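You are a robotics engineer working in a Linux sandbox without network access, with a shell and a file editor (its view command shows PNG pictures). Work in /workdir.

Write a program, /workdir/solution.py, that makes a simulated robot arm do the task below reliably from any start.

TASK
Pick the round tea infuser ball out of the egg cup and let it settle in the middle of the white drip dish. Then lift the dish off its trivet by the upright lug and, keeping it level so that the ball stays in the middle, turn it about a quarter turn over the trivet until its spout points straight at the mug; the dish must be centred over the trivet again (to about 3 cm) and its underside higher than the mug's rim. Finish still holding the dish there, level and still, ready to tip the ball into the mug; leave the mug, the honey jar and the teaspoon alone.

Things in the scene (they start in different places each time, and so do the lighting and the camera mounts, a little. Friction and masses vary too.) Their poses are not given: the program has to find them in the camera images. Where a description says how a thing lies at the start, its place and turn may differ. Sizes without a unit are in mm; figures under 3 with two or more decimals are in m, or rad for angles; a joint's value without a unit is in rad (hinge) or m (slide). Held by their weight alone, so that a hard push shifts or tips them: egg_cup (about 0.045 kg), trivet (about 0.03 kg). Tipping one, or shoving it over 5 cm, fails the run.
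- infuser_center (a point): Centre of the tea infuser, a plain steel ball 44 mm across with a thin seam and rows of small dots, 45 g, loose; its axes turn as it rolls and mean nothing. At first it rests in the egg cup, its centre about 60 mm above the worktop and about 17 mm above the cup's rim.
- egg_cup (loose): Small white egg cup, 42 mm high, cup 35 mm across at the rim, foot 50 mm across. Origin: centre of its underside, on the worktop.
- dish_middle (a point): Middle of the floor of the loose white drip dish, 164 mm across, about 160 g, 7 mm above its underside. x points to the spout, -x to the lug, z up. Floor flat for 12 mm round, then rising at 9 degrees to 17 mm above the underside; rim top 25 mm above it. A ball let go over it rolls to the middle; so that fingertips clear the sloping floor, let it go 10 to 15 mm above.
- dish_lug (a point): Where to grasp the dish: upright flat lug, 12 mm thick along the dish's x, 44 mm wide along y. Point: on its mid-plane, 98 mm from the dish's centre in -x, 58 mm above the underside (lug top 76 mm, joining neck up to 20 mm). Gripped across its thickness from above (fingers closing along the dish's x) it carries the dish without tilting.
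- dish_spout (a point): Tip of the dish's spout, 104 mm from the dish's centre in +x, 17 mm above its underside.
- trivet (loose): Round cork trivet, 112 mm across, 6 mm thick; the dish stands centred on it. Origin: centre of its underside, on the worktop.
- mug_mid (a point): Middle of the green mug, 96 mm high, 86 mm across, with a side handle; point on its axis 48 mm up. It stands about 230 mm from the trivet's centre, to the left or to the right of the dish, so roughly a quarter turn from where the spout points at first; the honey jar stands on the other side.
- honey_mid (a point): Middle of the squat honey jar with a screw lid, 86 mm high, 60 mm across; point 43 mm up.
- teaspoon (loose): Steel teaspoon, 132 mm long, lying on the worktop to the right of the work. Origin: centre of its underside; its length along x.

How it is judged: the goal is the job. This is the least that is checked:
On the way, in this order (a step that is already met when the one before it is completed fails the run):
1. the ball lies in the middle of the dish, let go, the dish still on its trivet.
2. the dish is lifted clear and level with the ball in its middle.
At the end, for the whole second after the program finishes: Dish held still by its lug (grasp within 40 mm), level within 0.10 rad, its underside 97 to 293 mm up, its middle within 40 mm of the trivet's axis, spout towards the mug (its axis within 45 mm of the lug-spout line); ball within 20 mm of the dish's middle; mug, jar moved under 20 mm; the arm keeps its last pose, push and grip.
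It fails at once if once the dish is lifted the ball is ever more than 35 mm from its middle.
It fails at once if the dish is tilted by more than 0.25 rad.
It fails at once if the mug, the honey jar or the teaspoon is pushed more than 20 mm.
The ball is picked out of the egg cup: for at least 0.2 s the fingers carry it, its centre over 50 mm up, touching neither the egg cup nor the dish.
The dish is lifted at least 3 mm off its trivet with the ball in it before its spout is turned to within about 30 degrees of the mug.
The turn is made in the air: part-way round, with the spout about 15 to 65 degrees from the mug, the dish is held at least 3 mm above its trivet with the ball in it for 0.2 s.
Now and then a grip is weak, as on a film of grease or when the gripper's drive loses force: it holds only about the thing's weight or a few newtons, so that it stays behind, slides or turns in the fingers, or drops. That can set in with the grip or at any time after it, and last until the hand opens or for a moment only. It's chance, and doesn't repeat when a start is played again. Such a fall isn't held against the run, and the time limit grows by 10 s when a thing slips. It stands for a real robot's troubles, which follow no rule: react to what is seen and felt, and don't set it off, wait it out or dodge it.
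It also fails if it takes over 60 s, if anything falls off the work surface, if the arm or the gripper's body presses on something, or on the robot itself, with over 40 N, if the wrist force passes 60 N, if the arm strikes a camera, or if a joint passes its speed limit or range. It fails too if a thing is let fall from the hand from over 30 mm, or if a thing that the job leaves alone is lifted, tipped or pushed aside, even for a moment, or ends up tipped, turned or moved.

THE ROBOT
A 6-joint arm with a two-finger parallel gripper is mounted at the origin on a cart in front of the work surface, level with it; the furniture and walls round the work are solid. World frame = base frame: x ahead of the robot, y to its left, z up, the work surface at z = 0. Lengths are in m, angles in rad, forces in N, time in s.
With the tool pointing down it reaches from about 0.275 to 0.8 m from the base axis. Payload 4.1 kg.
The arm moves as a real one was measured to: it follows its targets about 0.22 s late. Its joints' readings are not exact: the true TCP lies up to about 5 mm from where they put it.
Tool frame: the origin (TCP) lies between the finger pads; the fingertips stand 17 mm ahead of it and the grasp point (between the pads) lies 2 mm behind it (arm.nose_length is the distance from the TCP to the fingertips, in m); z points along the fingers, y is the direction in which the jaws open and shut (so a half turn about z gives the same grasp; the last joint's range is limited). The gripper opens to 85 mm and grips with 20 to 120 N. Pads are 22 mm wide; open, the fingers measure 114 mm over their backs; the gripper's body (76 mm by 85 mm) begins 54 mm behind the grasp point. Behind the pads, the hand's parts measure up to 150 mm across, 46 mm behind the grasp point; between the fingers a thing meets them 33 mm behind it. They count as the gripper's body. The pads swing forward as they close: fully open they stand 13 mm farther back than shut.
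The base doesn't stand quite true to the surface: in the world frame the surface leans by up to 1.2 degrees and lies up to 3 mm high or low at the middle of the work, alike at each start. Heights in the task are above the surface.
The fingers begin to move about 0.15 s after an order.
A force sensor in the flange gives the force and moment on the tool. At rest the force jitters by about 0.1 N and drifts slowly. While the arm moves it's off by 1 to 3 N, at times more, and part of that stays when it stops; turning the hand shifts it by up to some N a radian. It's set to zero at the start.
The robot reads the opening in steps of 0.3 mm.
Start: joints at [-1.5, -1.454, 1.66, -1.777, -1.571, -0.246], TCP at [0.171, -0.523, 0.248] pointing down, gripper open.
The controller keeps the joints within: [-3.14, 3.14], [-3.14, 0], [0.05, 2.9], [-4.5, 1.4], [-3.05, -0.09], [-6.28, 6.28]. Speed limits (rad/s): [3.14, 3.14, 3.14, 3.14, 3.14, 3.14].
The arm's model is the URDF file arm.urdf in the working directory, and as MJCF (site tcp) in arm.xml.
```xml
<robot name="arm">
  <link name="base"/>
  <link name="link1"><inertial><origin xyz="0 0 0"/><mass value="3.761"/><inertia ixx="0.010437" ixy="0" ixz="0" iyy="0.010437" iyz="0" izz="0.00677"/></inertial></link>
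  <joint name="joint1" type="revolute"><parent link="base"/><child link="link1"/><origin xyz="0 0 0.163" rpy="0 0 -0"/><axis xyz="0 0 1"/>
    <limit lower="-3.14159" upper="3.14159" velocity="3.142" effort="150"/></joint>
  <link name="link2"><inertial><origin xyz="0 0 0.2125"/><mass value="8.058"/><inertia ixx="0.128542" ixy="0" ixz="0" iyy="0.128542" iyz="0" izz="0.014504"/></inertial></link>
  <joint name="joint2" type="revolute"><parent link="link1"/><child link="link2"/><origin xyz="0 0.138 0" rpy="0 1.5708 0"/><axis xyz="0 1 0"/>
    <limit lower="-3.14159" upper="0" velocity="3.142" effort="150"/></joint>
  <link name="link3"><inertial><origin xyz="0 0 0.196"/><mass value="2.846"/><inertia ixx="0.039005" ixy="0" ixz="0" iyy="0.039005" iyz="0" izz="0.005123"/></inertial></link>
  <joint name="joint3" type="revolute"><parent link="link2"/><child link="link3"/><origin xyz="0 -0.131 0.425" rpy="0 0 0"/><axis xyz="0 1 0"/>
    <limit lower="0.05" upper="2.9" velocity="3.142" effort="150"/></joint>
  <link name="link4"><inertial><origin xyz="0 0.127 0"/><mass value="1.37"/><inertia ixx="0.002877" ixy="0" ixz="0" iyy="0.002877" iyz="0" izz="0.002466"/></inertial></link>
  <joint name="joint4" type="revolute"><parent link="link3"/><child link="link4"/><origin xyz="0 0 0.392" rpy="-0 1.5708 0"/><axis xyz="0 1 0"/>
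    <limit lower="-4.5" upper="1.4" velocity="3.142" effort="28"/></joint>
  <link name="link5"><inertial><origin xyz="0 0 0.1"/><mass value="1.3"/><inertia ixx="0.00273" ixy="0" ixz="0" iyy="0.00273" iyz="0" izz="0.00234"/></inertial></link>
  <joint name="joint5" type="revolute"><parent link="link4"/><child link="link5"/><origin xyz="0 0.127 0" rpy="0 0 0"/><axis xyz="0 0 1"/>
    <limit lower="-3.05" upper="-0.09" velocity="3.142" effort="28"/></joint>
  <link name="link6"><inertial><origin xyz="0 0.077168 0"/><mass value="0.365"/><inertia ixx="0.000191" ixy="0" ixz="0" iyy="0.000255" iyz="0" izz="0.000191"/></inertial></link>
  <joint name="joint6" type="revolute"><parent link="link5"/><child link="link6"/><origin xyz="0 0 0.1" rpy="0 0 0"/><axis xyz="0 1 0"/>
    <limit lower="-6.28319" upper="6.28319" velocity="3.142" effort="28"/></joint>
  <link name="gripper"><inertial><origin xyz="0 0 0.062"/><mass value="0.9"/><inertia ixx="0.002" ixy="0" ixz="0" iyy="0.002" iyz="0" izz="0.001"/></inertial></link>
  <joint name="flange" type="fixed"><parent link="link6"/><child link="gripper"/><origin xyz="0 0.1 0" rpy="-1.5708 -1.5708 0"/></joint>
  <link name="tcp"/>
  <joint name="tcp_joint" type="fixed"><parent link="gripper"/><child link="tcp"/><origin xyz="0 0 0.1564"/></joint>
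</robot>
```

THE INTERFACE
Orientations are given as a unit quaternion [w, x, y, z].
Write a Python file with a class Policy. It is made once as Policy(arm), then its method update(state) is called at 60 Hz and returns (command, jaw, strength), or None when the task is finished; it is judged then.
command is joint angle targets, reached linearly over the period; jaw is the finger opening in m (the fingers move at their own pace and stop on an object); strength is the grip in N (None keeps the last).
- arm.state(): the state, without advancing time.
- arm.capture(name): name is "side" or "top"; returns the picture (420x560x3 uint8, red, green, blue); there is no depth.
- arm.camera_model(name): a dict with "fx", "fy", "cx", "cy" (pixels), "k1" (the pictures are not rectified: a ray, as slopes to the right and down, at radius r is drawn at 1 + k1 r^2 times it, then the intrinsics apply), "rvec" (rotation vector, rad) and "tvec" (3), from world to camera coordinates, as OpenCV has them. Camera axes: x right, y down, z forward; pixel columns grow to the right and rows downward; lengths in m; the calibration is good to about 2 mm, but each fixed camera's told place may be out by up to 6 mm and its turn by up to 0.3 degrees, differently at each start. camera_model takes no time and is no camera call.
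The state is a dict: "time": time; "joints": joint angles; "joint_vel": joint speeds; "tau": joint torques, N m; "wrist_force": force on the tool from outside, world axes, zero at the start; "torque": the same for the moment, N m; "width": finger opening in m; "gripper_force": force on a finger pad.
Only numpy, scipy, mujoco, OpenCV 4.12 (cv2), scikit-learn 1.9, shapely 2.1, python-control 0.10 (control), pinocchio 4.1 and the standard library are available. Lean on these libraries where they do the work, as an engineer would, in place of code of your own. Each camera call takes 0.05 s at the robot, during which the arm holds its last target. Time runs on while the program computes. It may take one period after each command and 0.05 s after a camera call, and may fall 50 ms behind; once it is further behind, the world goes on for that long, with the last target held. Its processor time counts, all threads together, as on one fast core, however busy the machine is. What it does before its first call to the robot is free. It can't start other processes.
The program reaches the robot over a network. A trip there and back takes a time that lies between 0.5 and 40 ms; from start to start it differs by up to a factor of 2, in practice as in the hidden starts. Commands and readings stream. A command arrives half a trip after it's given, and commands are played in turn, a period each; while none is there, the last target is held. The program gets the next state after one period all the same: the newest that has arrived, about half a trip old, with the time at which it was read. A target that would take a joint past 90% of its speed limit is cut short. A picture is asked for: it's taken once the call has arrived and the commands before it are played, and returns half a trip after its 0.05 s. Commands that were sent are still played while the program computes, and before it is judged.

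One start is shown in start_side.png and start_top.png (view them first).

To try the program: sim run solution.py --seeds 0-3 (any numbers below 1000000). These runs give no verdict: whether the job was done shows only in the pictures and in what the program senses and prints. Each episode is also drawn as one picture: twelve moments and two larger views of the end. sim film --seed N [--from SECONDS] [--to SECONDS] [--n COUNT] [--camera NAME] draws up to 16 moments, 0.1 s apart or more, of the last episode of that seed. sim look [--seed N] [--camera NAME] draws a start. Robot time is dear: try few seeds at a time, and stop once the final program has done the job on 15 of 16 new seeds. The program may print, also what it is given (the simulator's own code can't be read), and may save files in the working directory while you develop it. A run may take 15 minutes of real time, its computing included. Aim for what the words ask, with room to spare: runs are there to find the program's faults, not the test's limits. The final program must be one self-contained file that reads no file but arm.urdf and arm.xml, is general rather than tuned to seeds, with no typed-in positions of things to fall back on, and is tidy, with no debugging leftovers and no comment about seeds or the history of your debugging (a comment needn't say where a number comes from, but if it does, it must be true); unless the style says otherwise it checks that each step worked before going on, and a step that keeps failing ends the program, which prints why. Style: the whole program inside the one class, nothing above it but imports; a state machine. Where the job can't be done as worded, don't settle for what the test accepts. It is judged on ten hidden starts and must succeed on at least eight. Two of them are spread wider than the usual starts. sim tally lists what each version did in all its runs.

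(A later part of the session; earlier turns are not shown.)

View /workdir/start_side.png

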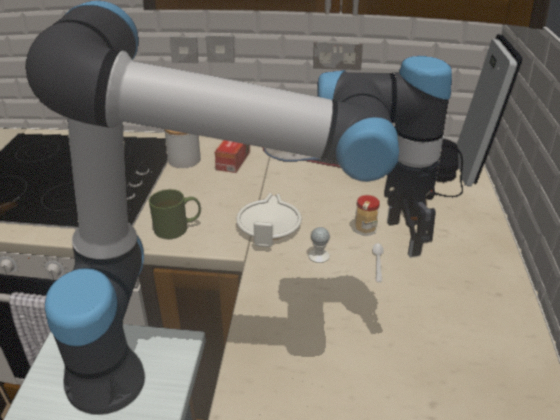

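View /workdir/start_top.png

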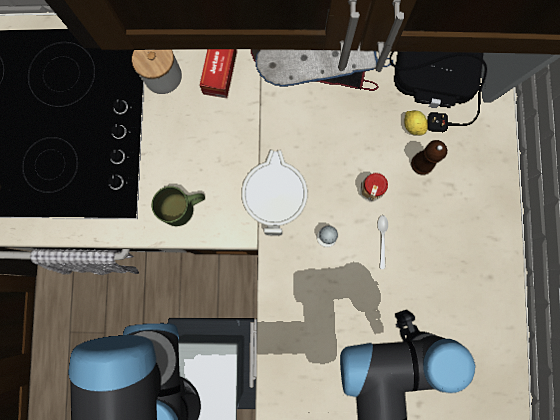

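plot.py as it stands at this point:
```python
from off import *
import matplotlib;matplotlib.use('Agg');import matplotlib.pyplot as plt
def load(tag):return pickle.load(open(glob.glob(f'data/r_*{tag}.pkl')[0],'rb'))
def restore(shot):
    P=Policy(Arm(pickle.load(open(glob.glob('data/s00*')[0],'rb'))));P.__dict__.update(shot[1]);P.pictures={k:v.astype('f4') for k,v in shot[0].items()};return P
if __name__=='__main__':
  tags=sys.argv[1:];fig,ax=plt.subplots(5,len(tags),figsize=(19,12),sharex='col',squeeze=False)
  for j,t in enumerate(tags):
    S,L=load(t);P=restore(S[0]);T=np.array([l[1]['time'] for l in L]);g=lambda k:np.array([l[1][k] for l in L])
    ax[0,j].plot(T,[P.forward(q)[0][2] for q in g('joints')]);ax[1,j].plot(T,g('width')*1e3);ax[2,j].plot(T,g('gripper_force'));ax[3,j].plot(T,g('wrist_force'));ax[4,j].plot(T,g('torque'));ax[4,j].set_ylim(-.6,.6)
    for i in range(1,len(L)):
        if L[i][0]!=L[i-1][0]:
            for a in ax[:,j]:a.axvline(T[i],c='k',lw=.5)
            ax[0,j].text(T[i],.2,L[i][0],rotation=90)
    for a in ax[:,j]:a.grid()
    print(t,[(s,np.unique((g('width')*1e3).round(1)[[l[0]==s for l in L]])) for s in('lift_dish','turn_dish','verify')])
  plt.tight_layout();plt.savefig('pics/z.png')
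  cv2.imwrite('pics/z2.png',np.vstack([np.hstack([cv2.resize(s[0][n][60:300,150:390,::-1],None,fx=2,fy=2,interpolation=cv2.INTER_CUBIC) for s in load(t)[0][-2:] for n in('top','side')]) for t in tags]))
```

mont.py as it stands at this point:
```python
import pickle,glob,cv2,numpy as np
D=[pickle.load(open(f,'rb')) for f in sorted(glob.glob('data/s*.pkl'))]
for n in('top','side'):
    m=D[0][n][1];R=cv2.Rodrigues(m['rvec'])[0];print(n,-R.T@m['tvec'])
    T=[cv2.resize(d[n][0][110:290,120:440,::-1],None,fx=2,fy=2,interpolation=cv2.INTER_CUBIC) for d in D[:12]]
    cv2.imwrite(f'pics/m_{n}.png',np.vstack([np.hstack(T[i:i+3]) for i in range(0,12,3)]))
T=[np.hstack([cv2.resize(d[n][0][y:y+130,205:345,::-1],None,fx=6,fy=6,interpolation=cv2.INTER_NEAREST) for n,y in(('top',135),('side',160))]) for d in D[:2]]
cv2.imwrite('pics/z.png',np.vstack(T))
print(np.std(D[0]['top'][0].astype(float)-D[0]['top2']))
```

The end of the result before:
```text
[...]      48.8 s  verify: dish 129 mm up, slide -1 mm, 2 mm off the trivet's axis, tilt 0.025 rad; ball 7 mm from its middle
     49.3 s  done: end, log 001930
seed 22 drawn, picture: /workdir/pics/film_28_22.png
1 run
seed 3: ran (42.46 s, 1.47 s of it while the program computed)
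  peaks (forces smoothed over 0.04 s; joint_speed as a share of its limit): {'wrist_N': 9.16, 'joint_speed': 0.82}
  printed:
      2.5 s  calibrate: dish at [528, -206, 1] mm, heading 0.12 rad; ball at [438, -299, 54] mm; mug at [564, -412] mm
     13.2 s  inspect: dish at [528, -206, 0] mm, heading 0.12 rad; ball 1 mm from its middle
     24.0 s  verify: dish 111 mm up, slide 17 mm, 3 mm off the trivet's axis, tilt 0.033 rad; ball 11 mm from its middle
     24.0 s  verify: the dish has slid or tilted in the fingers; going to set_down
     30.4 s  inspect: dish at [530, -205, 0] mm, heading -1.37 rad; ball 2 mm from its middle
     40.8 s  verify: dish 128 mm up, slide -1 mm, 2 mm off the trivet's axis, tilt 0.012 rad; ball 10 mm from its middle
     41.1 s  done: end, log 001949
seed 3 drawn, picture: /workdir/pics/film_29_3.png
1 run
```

```bash
cd /workdir; sim film --seed 23 --from 8 --to 16 --n 12 --camera top; sim film --seed 22 --from 22 --to 25 --n 12 --camera side
```

View /workdir/pics/film_27_23.png

View /workdir/pics/film_28_22.png

```text
picture: /workdir/pics/part_0_23.png
picture: /workdir/pics/part_1_22.png
```

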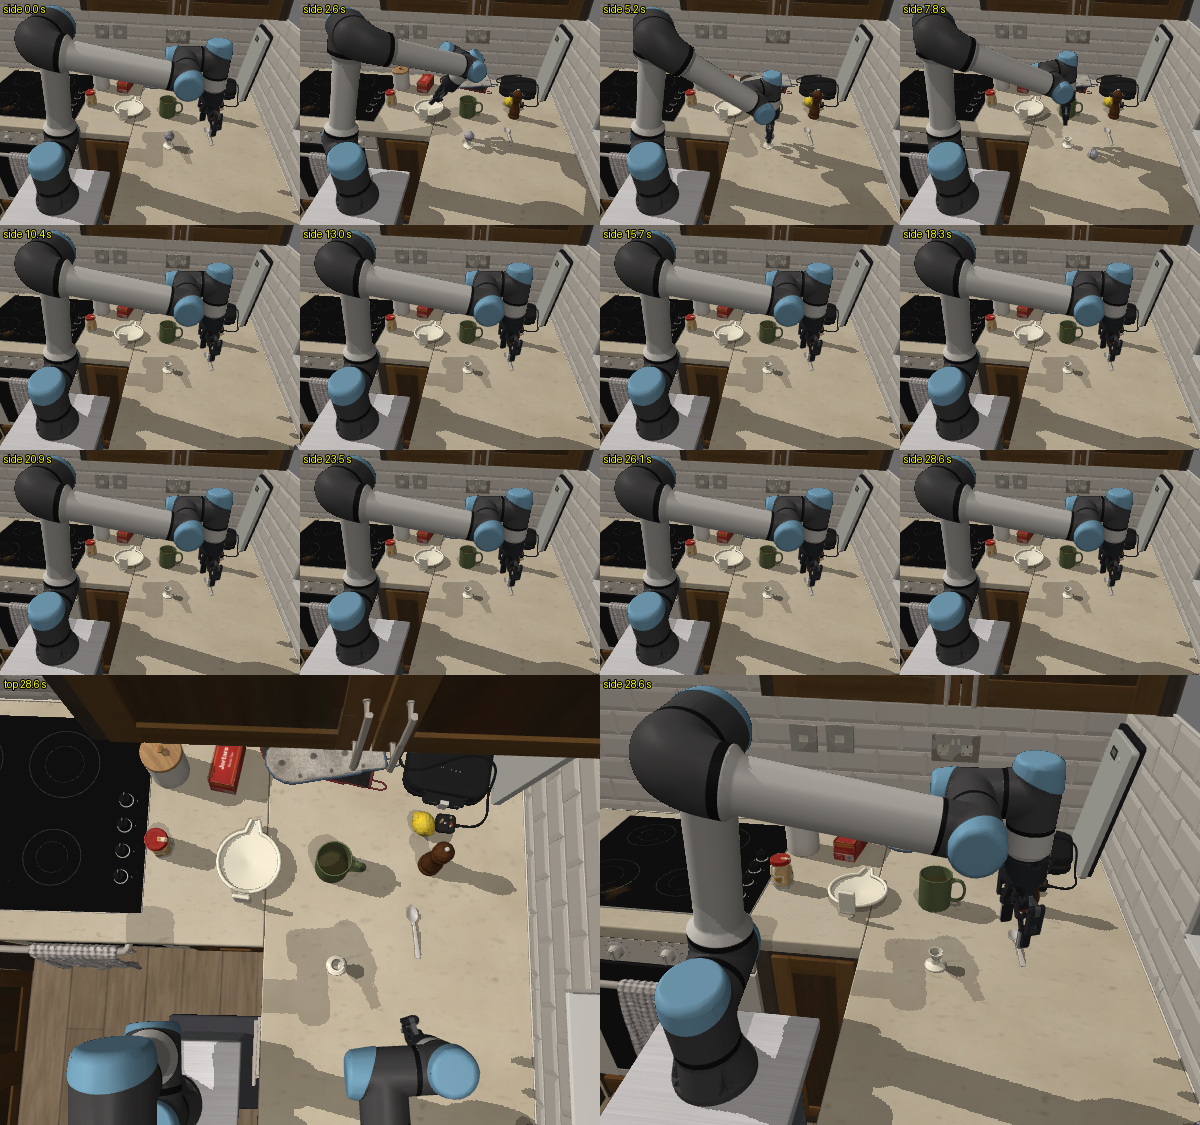

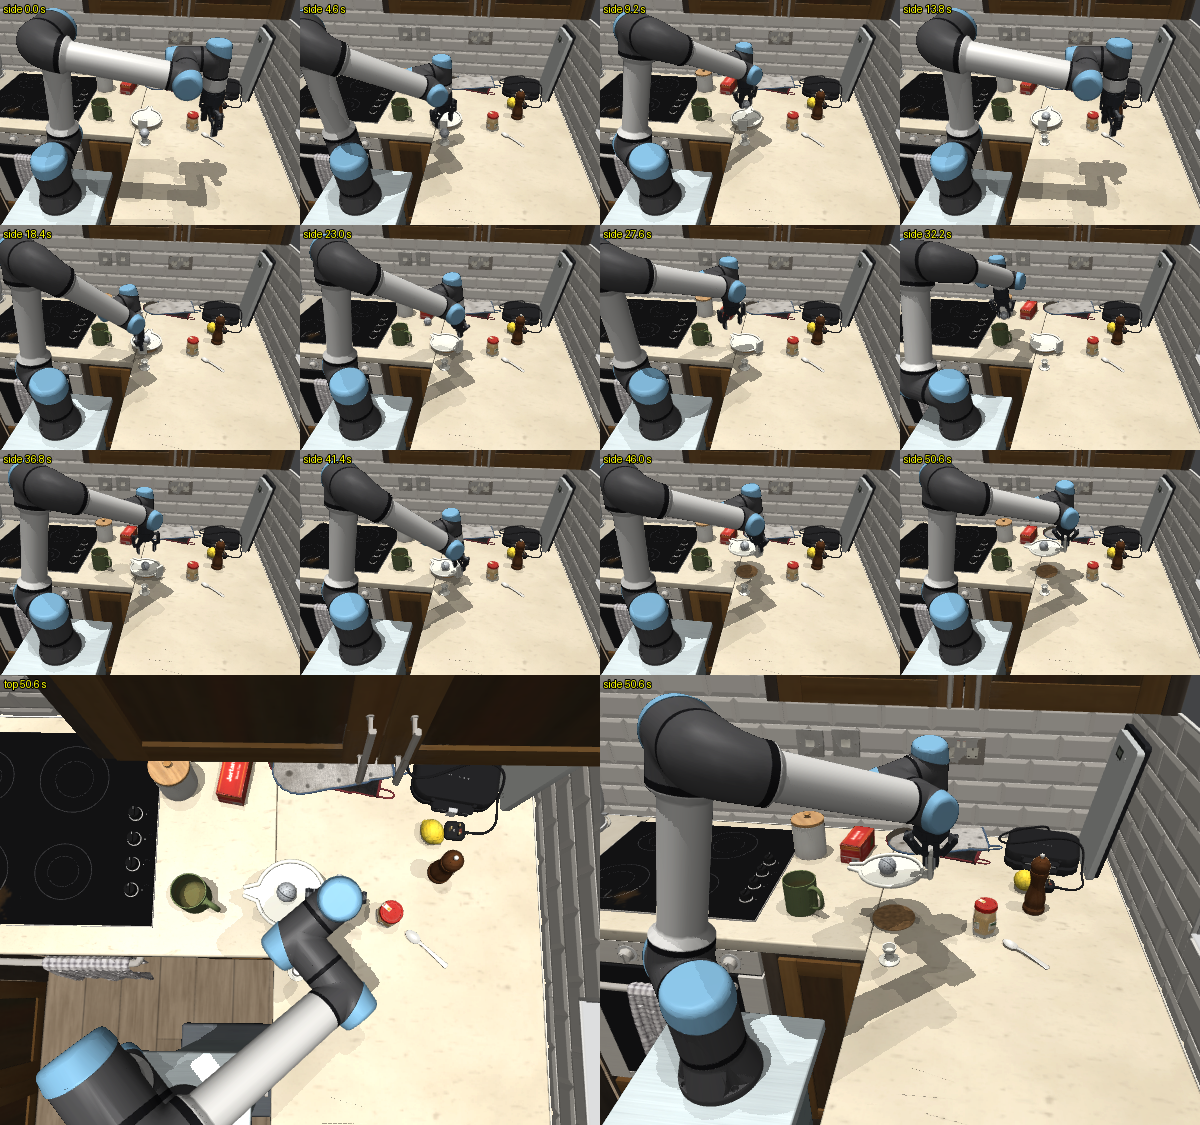

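View /workdir/pics/part_0_23.png

View /workdir/pics/part_1_22.png

```bash
cd /workdir; cat > t7.py <<'E'
from plot import *
for t in ['1930','1949','1708','1747']:
    S,L=load(t);v=np.array([np.abs(l[1]['joint_vel']) for l in L])/3.14;st=np.array([l[0] for l in L])
    print(t,{str(s):(round(v[st==s].max(),2),int(v[st==s].max(0).argmax())+1) for s in dict.fromkeys(st)})
E
python t7.py
```

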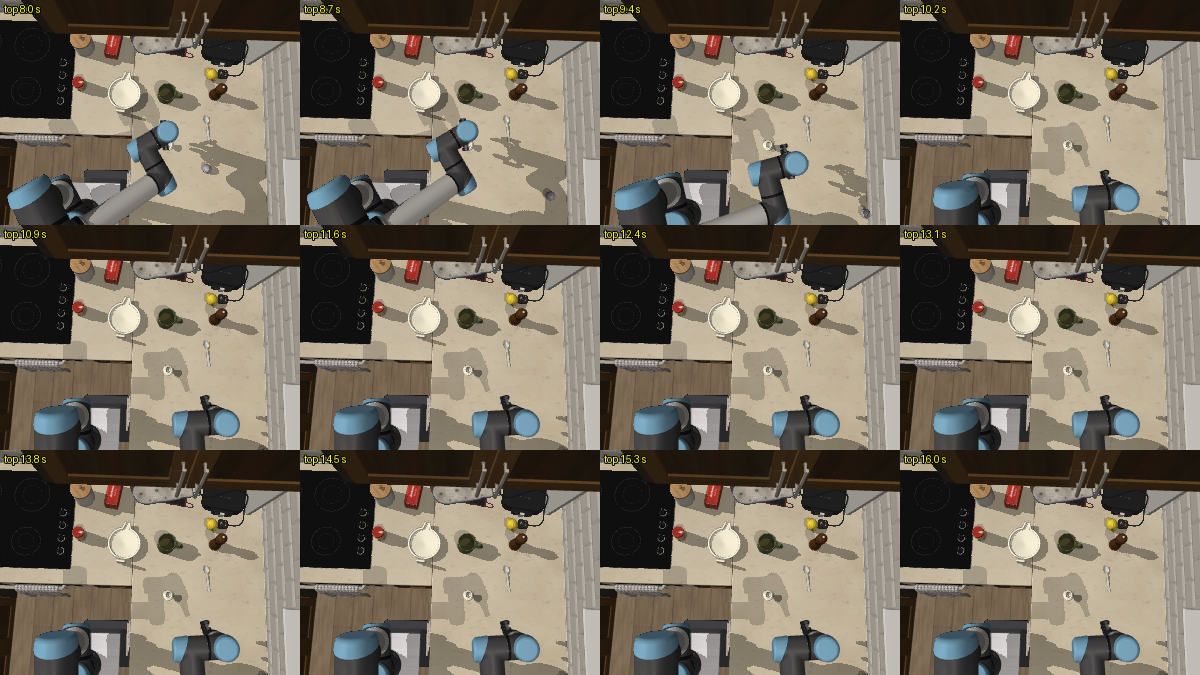

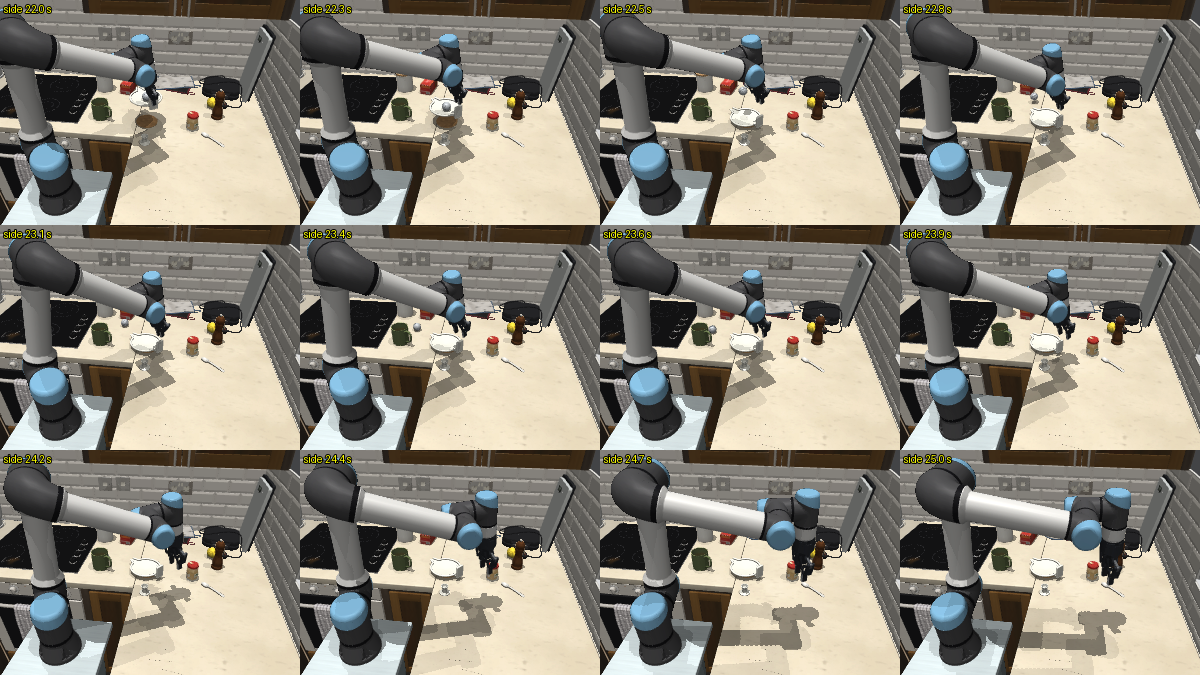

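```text
1930 {'survey': (np.float64(0.0), 3), 'calibrate': (np.float64(0.2), 6), 'pick_ball': (np.float64(0.8), 6), 'place_ball': (np.float64(0.23), 6), 'inspect': (np.float64(0.79), 6), 'grasp_lug': (np.float64(0.46), 6), 'lift_dish': (np.float64(0.12), 4), 'turn_dish': (np.float64(0.33), 6), 'set_down': (np.float64(0.33), 6), 'verify': (np.float64(0.01), 6), 'done': (np.float64(0.0), 3)}
1949 {'survey': (np.float64(0.0), 4), 'calibrate': (np.float64(0.21), 6), 'pick_ball': (np.float64(0.5), 4), 'place_ball': (np.float64(0.5), 6), 'inspect': (np.float64(0.82), 6), 'grasp_lug': (np.float64(0.8), 6), 'lift_dish': (np.float64(0.11), 4), 'turn_dish': (np.float64(0.37), 6), 'verify': (np.float64(0.03), 6), 'set_down': (np.float64(0.15), 4), 'done': (np.float64(0.0), 6)}
1708 {'survey': (np.float64(0.0), 3), 'calibrate': (np.float64(0.2), 6), 'pick_ball': (np.float64(0.47), 6), 'place_ball': (np.float64(0.19), 6), 'inspect': (np.float64(0.72), 6), 'grasp_lug': (np.float64(0.46), 6), 'lift_dish': (np.float64(0.11), 4), 'turn_dish': (np.float64(0.33), 6), 'verify': (np.float64(0.03), 6), 'done': (np.float64(0.0), 6)}
1747 {'survey': (np.float64(0.0), 6), 'calibrate': (np.float64(0.23), 6), 'pick_ball': (np.float64(0.46), 4), 'place_ball': (np.float64(0.32), 6), 'inspect': (np.float64(0.72), 6), 'grasp_lug': (np.float64(0.36), 6), 'lift_dish': (np.float64(0.1), 4), 'turn_dish': (np.float64(0.41), 6), 'verify': (np.float64(0.03), 6), 'done': (np.float64(0.0), 4)}
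```

```bash
cd /workdir; mkdir -p looks; time (for s in $(seq 100 169); do f=$(sim look --seed $s --camera top | awk '{print $2}'); mv $f looks/$s.png; done)
cat > t8.py <<'E'
from plot import *
d=pickle.load(open(glob.glob('data/s00*')[0],'rb'));T=[]
def bq(P):
    g=P.grey('top');return np.array([P.ball_contrast('top',g,P.ball,.022).mean(),-P.ball_contrast('top',g,P.ball,.0154).mean()]).round(2)
for f in sorted(glob.glob('looks/*.png')):
    d['top']=(cv2.imread(f)[...,::-1],d['top'][1]);P=Policy(Arm(d));spy(P);P.look();r=P.locate_all()
    if r:print(f,'FAIL',r,np.array(P.q))
    else:print(f,P.dish[:2],round(P.dish_yaw,2),round(float(P.q[1]),2),P.ball[:2],bq(P),P.mug,round(P.wrap(P.mug_bearing()-P.dish_yaw),2))
    pts=[P.placed(np.vstack([P.rim,P.lug]),P.dish,Rotation.from_euler('z',P.dish_yaw))[:,0]]
    if P.ball is not None:pts.append(P.ball+P.circle(.022,10))
    if P.mug is not None:pts.append(P.circle(.041,12)+[*P.mug,.096])
    im=crop(P,'top',P.dish-[.04,0,0],np.vstack(pts),130,1)[45:-25];cv2.putText(im,f[6:9],(3,14),0,.5,(255,0,0));T.append(im)
cv2.imwrite('pics/z.png',grid(T,8))
E
python t8.py
```

View /workdir/pics/z.png

```text
looks/100.png [ 0.5636 -0.1832] -0.01 0.59 [ 0.4022 -0.3583] [1.98 1.27] [ 0.552 -0.392] -1.62
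looks/101.png [ 0.5293 -0.1737] 0.04 0.57 [ 0.4202 -0.2905] [2.06 1.52] [ 0.544 -0.392] -1.54
looks/102.png [ 0.586  -0.1936] -0.04 0.6 [ 0.4745 -0.3417] [1.83 1.24] [0.62  0.044] 1.47
looks/103.png [ 0.5585 -0.1973] -0.09 0.59 [ 0.4138 -0.2367] [2.06 1.55] [0.594 0.044] 1.51
looks/104.png [ 0.5245 -0.1766] -0.5 0.63 [ 0.3291 -0.3031] [1.64 1.12] [ 0.44  -0.364] -1.49
looks/105.png [ 0.5089 -0.2972] -0.38 0.77 [ 0.332  -0.3499] [2.17 1.44] [ 0.452 -0.502] -1.46
looks/106.png FAIL ball [0.54 0.7  2.74 1.97 1.22 0.93]
looks/107.png [ 0.5451 -0.2069] 0.12 0.58 [ 0.4715 -0.332 ] [2.1  1.61] [ 0.532 -0.42 ] -1.75
looks/108.png [ 0.518  -0.2004] -0.12 0.8 [ 0.2799 -0.3237] [1.66 1.4 ] [ 0.504 -0.41 ] -1.52
looks/109.png [ 0.5183 -0.2367] -0.28 0.89 [ 0.3755 -0.3761] [2.31 1.43] [ 0.582 -0.006] 1.58
looks/110.png [ 0.5918 -0.1748] 0.06 0.73 [ 0.4422 -0.3012] [2.07 1.31] [ 0.582 -0.386] -1.68
looks/111.png [ 0.5183 -0.2064] 0.17 0.5 [ 0.4324 -0.3568] [2.2  1.16] [ 0.532 -0.416] -1.68
looks/112.png [ 0.4665 -0.2814] -0.01 0.83 [ 0.3868 -0.4012] [2.04 1.42] [ 0.46  -0.496] -1.59
looks/113.png [ 0.5364 -0.2179] -0.45 0.62 [ 0.424 -0.325] [2.37 1.37] [0.608 0.016] 1.73
looks/114.png [ 0.4954 -0.3422] 0.07 0.66 [ 0.3115 -0.3478] [1.91 1.48] [ 0.506 -0.106] 1.45
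looks/115.png [ 0.5715 -0.2061] 0.07 0.57 [ 0.3897 -0.3504] [2.2 1.4] [ 0.598 -0.42 ] -1.52
looks/116.png [ 0.5509 -0.1996] 0.08 0.65 [ 0.4453 -0.3551] [2.11 1.35] [ 0.552 -0.404] -1.64
looks/117.png [ 0.5851 -0.2857] -0.41 0.66 [ 0.4189 -0.3935] [2.02 1.44] [ 0.49 -0.46] -1.67
looks/118.png [ 0.5851 -0.1463] -0.01 0.7 [ 0.4021 -0.2879] [2.11 1.4 ] [ 0.57  -0.362] -1.63
looks/119.png [ 0.6104 -0.1462] -0.22 0.66 [ 0.3761 -0.2596] [1.82 1.42] [ 0.566 -0.346] -1.57
looks/120.png [ 0.5377 -0.2176] -0.05 0.67 [ 0.3308 -0.3476] [1.84 1.52] [ 0.524 -0.432] -1.59
looks/121.png [ 0.554  -0.2222] -0.18 0.55 [ 0.4573 -0.2954] [1.91 1.23] [ 0.536 -0.432] -1.48
looks/122.png [ 0.6101 -0.2367] -0.06 0.83 [ 0.3498 -0.3276] [1.94 1.21] [0.62  0.018] 1.59
looks/123.png [ 0.6032 -0.2262] -0.19 0.78 [ 0.3743 -0.3556] [2.07 1.06] [0.66  0.018] 1.53
looks/124.png [ 0.5387 -0.2544] 0.12 0.64 [ 0.2855 -0.3507] [2.21 1.4 ] [ 0.562 -0.466] -1.58
looks/125.png [ 0.562  -0.2161] 0.2 0.68 [ 0.4093 -0.3398] [2.   1.45] [ 0.572 -0.42 ] -1.72
looks/126.png [ 0.5783 -0.1247] 0.3 0.7 [ 0.4599 -0.2327] [1.87 1.46] [ 0.608 -0.334] -1.73
looks/127.png [ 0.5596 -0.1971] 0.05 0.75 [ 0.4203 -0.3061] [2.07 1.33] [ 0.584 -0.41 ] -1.51
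looks/128.png [ 0.6154 -0.1772] 0.06 0.7 [ 0.4048 -0.2311] [1.61 1.31] [0.624 0.068] 1.48
looks/129.png [ 0.5158 -0.2108] 0.25 0.77 [ 0.2954 -0.2736] [1.9 1.3] [0.462 0.024] 1.55
looks/130.png [ 0.6073 -0.1878] -0.12 0.85 [ 0.4599 -0.2312] [1.8  1.54] [ 0.584 -0.402] -1.56
looks/131.png [ 0.551  -0.2652] -0.27 0.59 [ 0.41   -0.4056] [2.3  1.45] [ 0.498 -0.476] -1.55
looks/132.png [ 0.5179 -0.2072] -0.04 0.74 [ 0.3942 -0.2735] [1.6  1.03] [ 0.514 -0.408] -1.55
looks/133.png [ 0.6082 -0.1869] 0.13 0.58 [ 0.3236 -0.3665] [2.13 1.46] [0.596 0.06 ] 1.49
looks/134.png [ 0.4986 -0.3049] -0.0 0.71 [ 0.3443 -0.2905] [1.98 1.31] [ 0.496 -0.062] 1.58
looks/135.png [ 0.529  -0.3032] 0.17 0.65 [ 0.3428 -0.2812] [2.05 1.21] [ 0.516 -0.058] 1.46
looks/136.png [ 0.5758 -0.2154] -0.0 0.55 [ 0.3996 -0.2479] [2.11 1.33] [0.55 0.03] 1.68
looks/137.png [ 0.5836 -0.2719] -0.21 0.78 [ 0.4256 -0.3643] [1.98 1.53] [ 0.556 -0.48 ] -1.49
looks/138.png [ 0.5524 -0.1671] 0.13 0.63 [ 0.4567 -0.3298] [2.09 1.23] [ 0.58 -0.38] -1.57
looks/139.png [ 0.5727 -0.1886] -0.25 0.69 [ 0.4084 -0.4271] [2.09 1.4 ] [0.642 0.052] 1.54
looks/140.png [ 0.5785 -0.1619] -0.19 0.76 [ 0.442  -0.2387] [2.05 1.11] [ 0.52 -0.37] -1.65
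looks/141.png [ 0.588  -0.1783] -0.03 0.81 [ 0.4346 -0.222 ] [1.76 1.27] [0.628 0.058] 1.43
looks/142.png [ 0.5229 -0.177 ] 0.21 0.73 [ 0.3388 -0.3217] [2.16 1.5 ] [ 0.56  -0.386] -1.61
looks/143.png [ 0.5541 -0.2473] -0.15 0.66 [ 0.3776 -0.4189] [1.89 1.37] [ 0.622 -0.018] 1.43
looks/144.png [ 0.592  -0.2154] -0.1 0.63 [ 0.3417 -0.2687] [1.82 1.24] [ 0.54  -0.426] -1.71
looks/145.png [ 0.5594 -0.202 ] -0.09 0.69 [ 0.3562 -0.343 ] [2.17 1.54] [ 0.516 -0.406] -1.69
looks/146.png [ 0.5527 -0.2713] -0.27 0.57 [ 0.5426 -0.08  ] [1.25 2.07] [ 0.606 -0.042] 1.61
looks/147.png [ 0.5228 -0.2448] -0.16 0.87 [ 0.3061 -0.3156] [1.71 1.38] [ 0.5   -0.458] -1.52
looks/148.png [ 0.6117 -0.1946] 0.01 0.55 [ 0.4543 -0.367 ] [2.19 1.3 ] [0.594 0.048] 1.63
looks/149.png [ 0.5006 -0.2141] -0.26 0.84 [ 0.4728 -0.3405] [1.97 1.47] [0.602 0.008] 1.41
looks/150.png [ 0.5755 -0.2227] -0.14 0.54 [ 0.4113 -0.3584] [2.03 1.59] [0.6   0.016] 1.61
looks/151.png [ 0.5297 -0.2435] -0.32 0.47 [ 0.4886 -0.3721] [1.91 1.18] [ 0.618 -0.016] 1.52
looks/152.png [ 0.5579 -0.2247] -0.44 0.71 [ 0.2869 -0.3109] [2.01 1.5 ] [ 0.486 -0.418] -1.49
looks/153.png [ 0.5982 -0.1721] 0.03 0.84 [ 0.428  -0.2618] [1.72 1.37] [ 0.584 -0.378] -1.66
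looks/154.png [ 0.5961 -0.1676] -0.06 0.61 [ 0.3414 -0.2408] [1.9  1.18] [0.64  0.068] 1.45
looks/155.png [ 0.5482 -0.2448] -0.2 0.78 [ 0.4772 -0.3473] [1.86 1.67] [0.582 0.006] 1.64
looks/156.png [ 0.524  -0.1747] 0.07 0.65 [ 0.339  -0.3809] [2.19 1.3 ] [ 0.51  -0.376] -1.71
looks/157.png [ 0.5786 -0.1336] -0.08 0.73 [ 0.4853 -0.2792] [2.08 1.5 ] [ 0.556 -0.34 ] -1.6
looks/158.png [ 0.4911 -0.2795] -0.46 0.69 [ 0.3406 -0.3612] [1.97 1.13] [ 0.576 -0.044] 1.68
looks/159.png [ 0.5538 -0.1856] 0.24 0.56 [ 0.4718 -0.3083] [2.07 1.43] [ 0.574 -0.392] -1.71
looks/160.png [ 0.4889 -0.2542] 0.25 0.57 [ 0.3349 -0.3138] [1.79 1.5 ] [ 0.53  -0.462] -1.62
looks/161.png [ 0.5217 -0.2634] -0.41 0.8 [ 0.4202 -0.3465] [2.14 1.37] [ 0.444 -0.464] -1.53
looks/162.png FAIL ball [0.2  0.57 1.73 1.91 1.52 1.35]
looks/163.png [ 0.5183 -0.2418] -0.36 0.53 [ 0.4119 -0.3537] [2.02 1.37] [ 0.454 -0.444] -1.52
looks/164.png FAIL ball [0.59 0.85 2.16 0.98 1.21 1.31]
looks/165.png [ 0.631  -0.1735] -0.15 0.64 [ 0.405  -0.3175] [1.73 1.25] [0.628 0.064] 1.74
looks/166.png [ 0.5274 -0.2247] 0.1 0.86 [ 0.3742 -0.2922] [2.05 1.3 ] [ 0.55 -0.43] -1.56
looks/167.png [ 0.5067 -0.2756] -0.32 0.6 [ 0.4028 -0.3625] [2.   1.52] [ 0.428 -0.474] -1.63
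looks/168.png [ 0.5295 -0.2802] -0.08 0.78 [ 0.3579 -0.2888] [1.98 1.4 ] [ 0.484 -0.494] -1.7
looks/169.png [ 0.4951 -0.2371] -0.22 0.5 [ 0.4006 -0.3413] [2.15 1.39] [ 0.582 -0.01 ] 1.42

real	3m9.496s
user	0m1.865s
sys	0m0.371s
```

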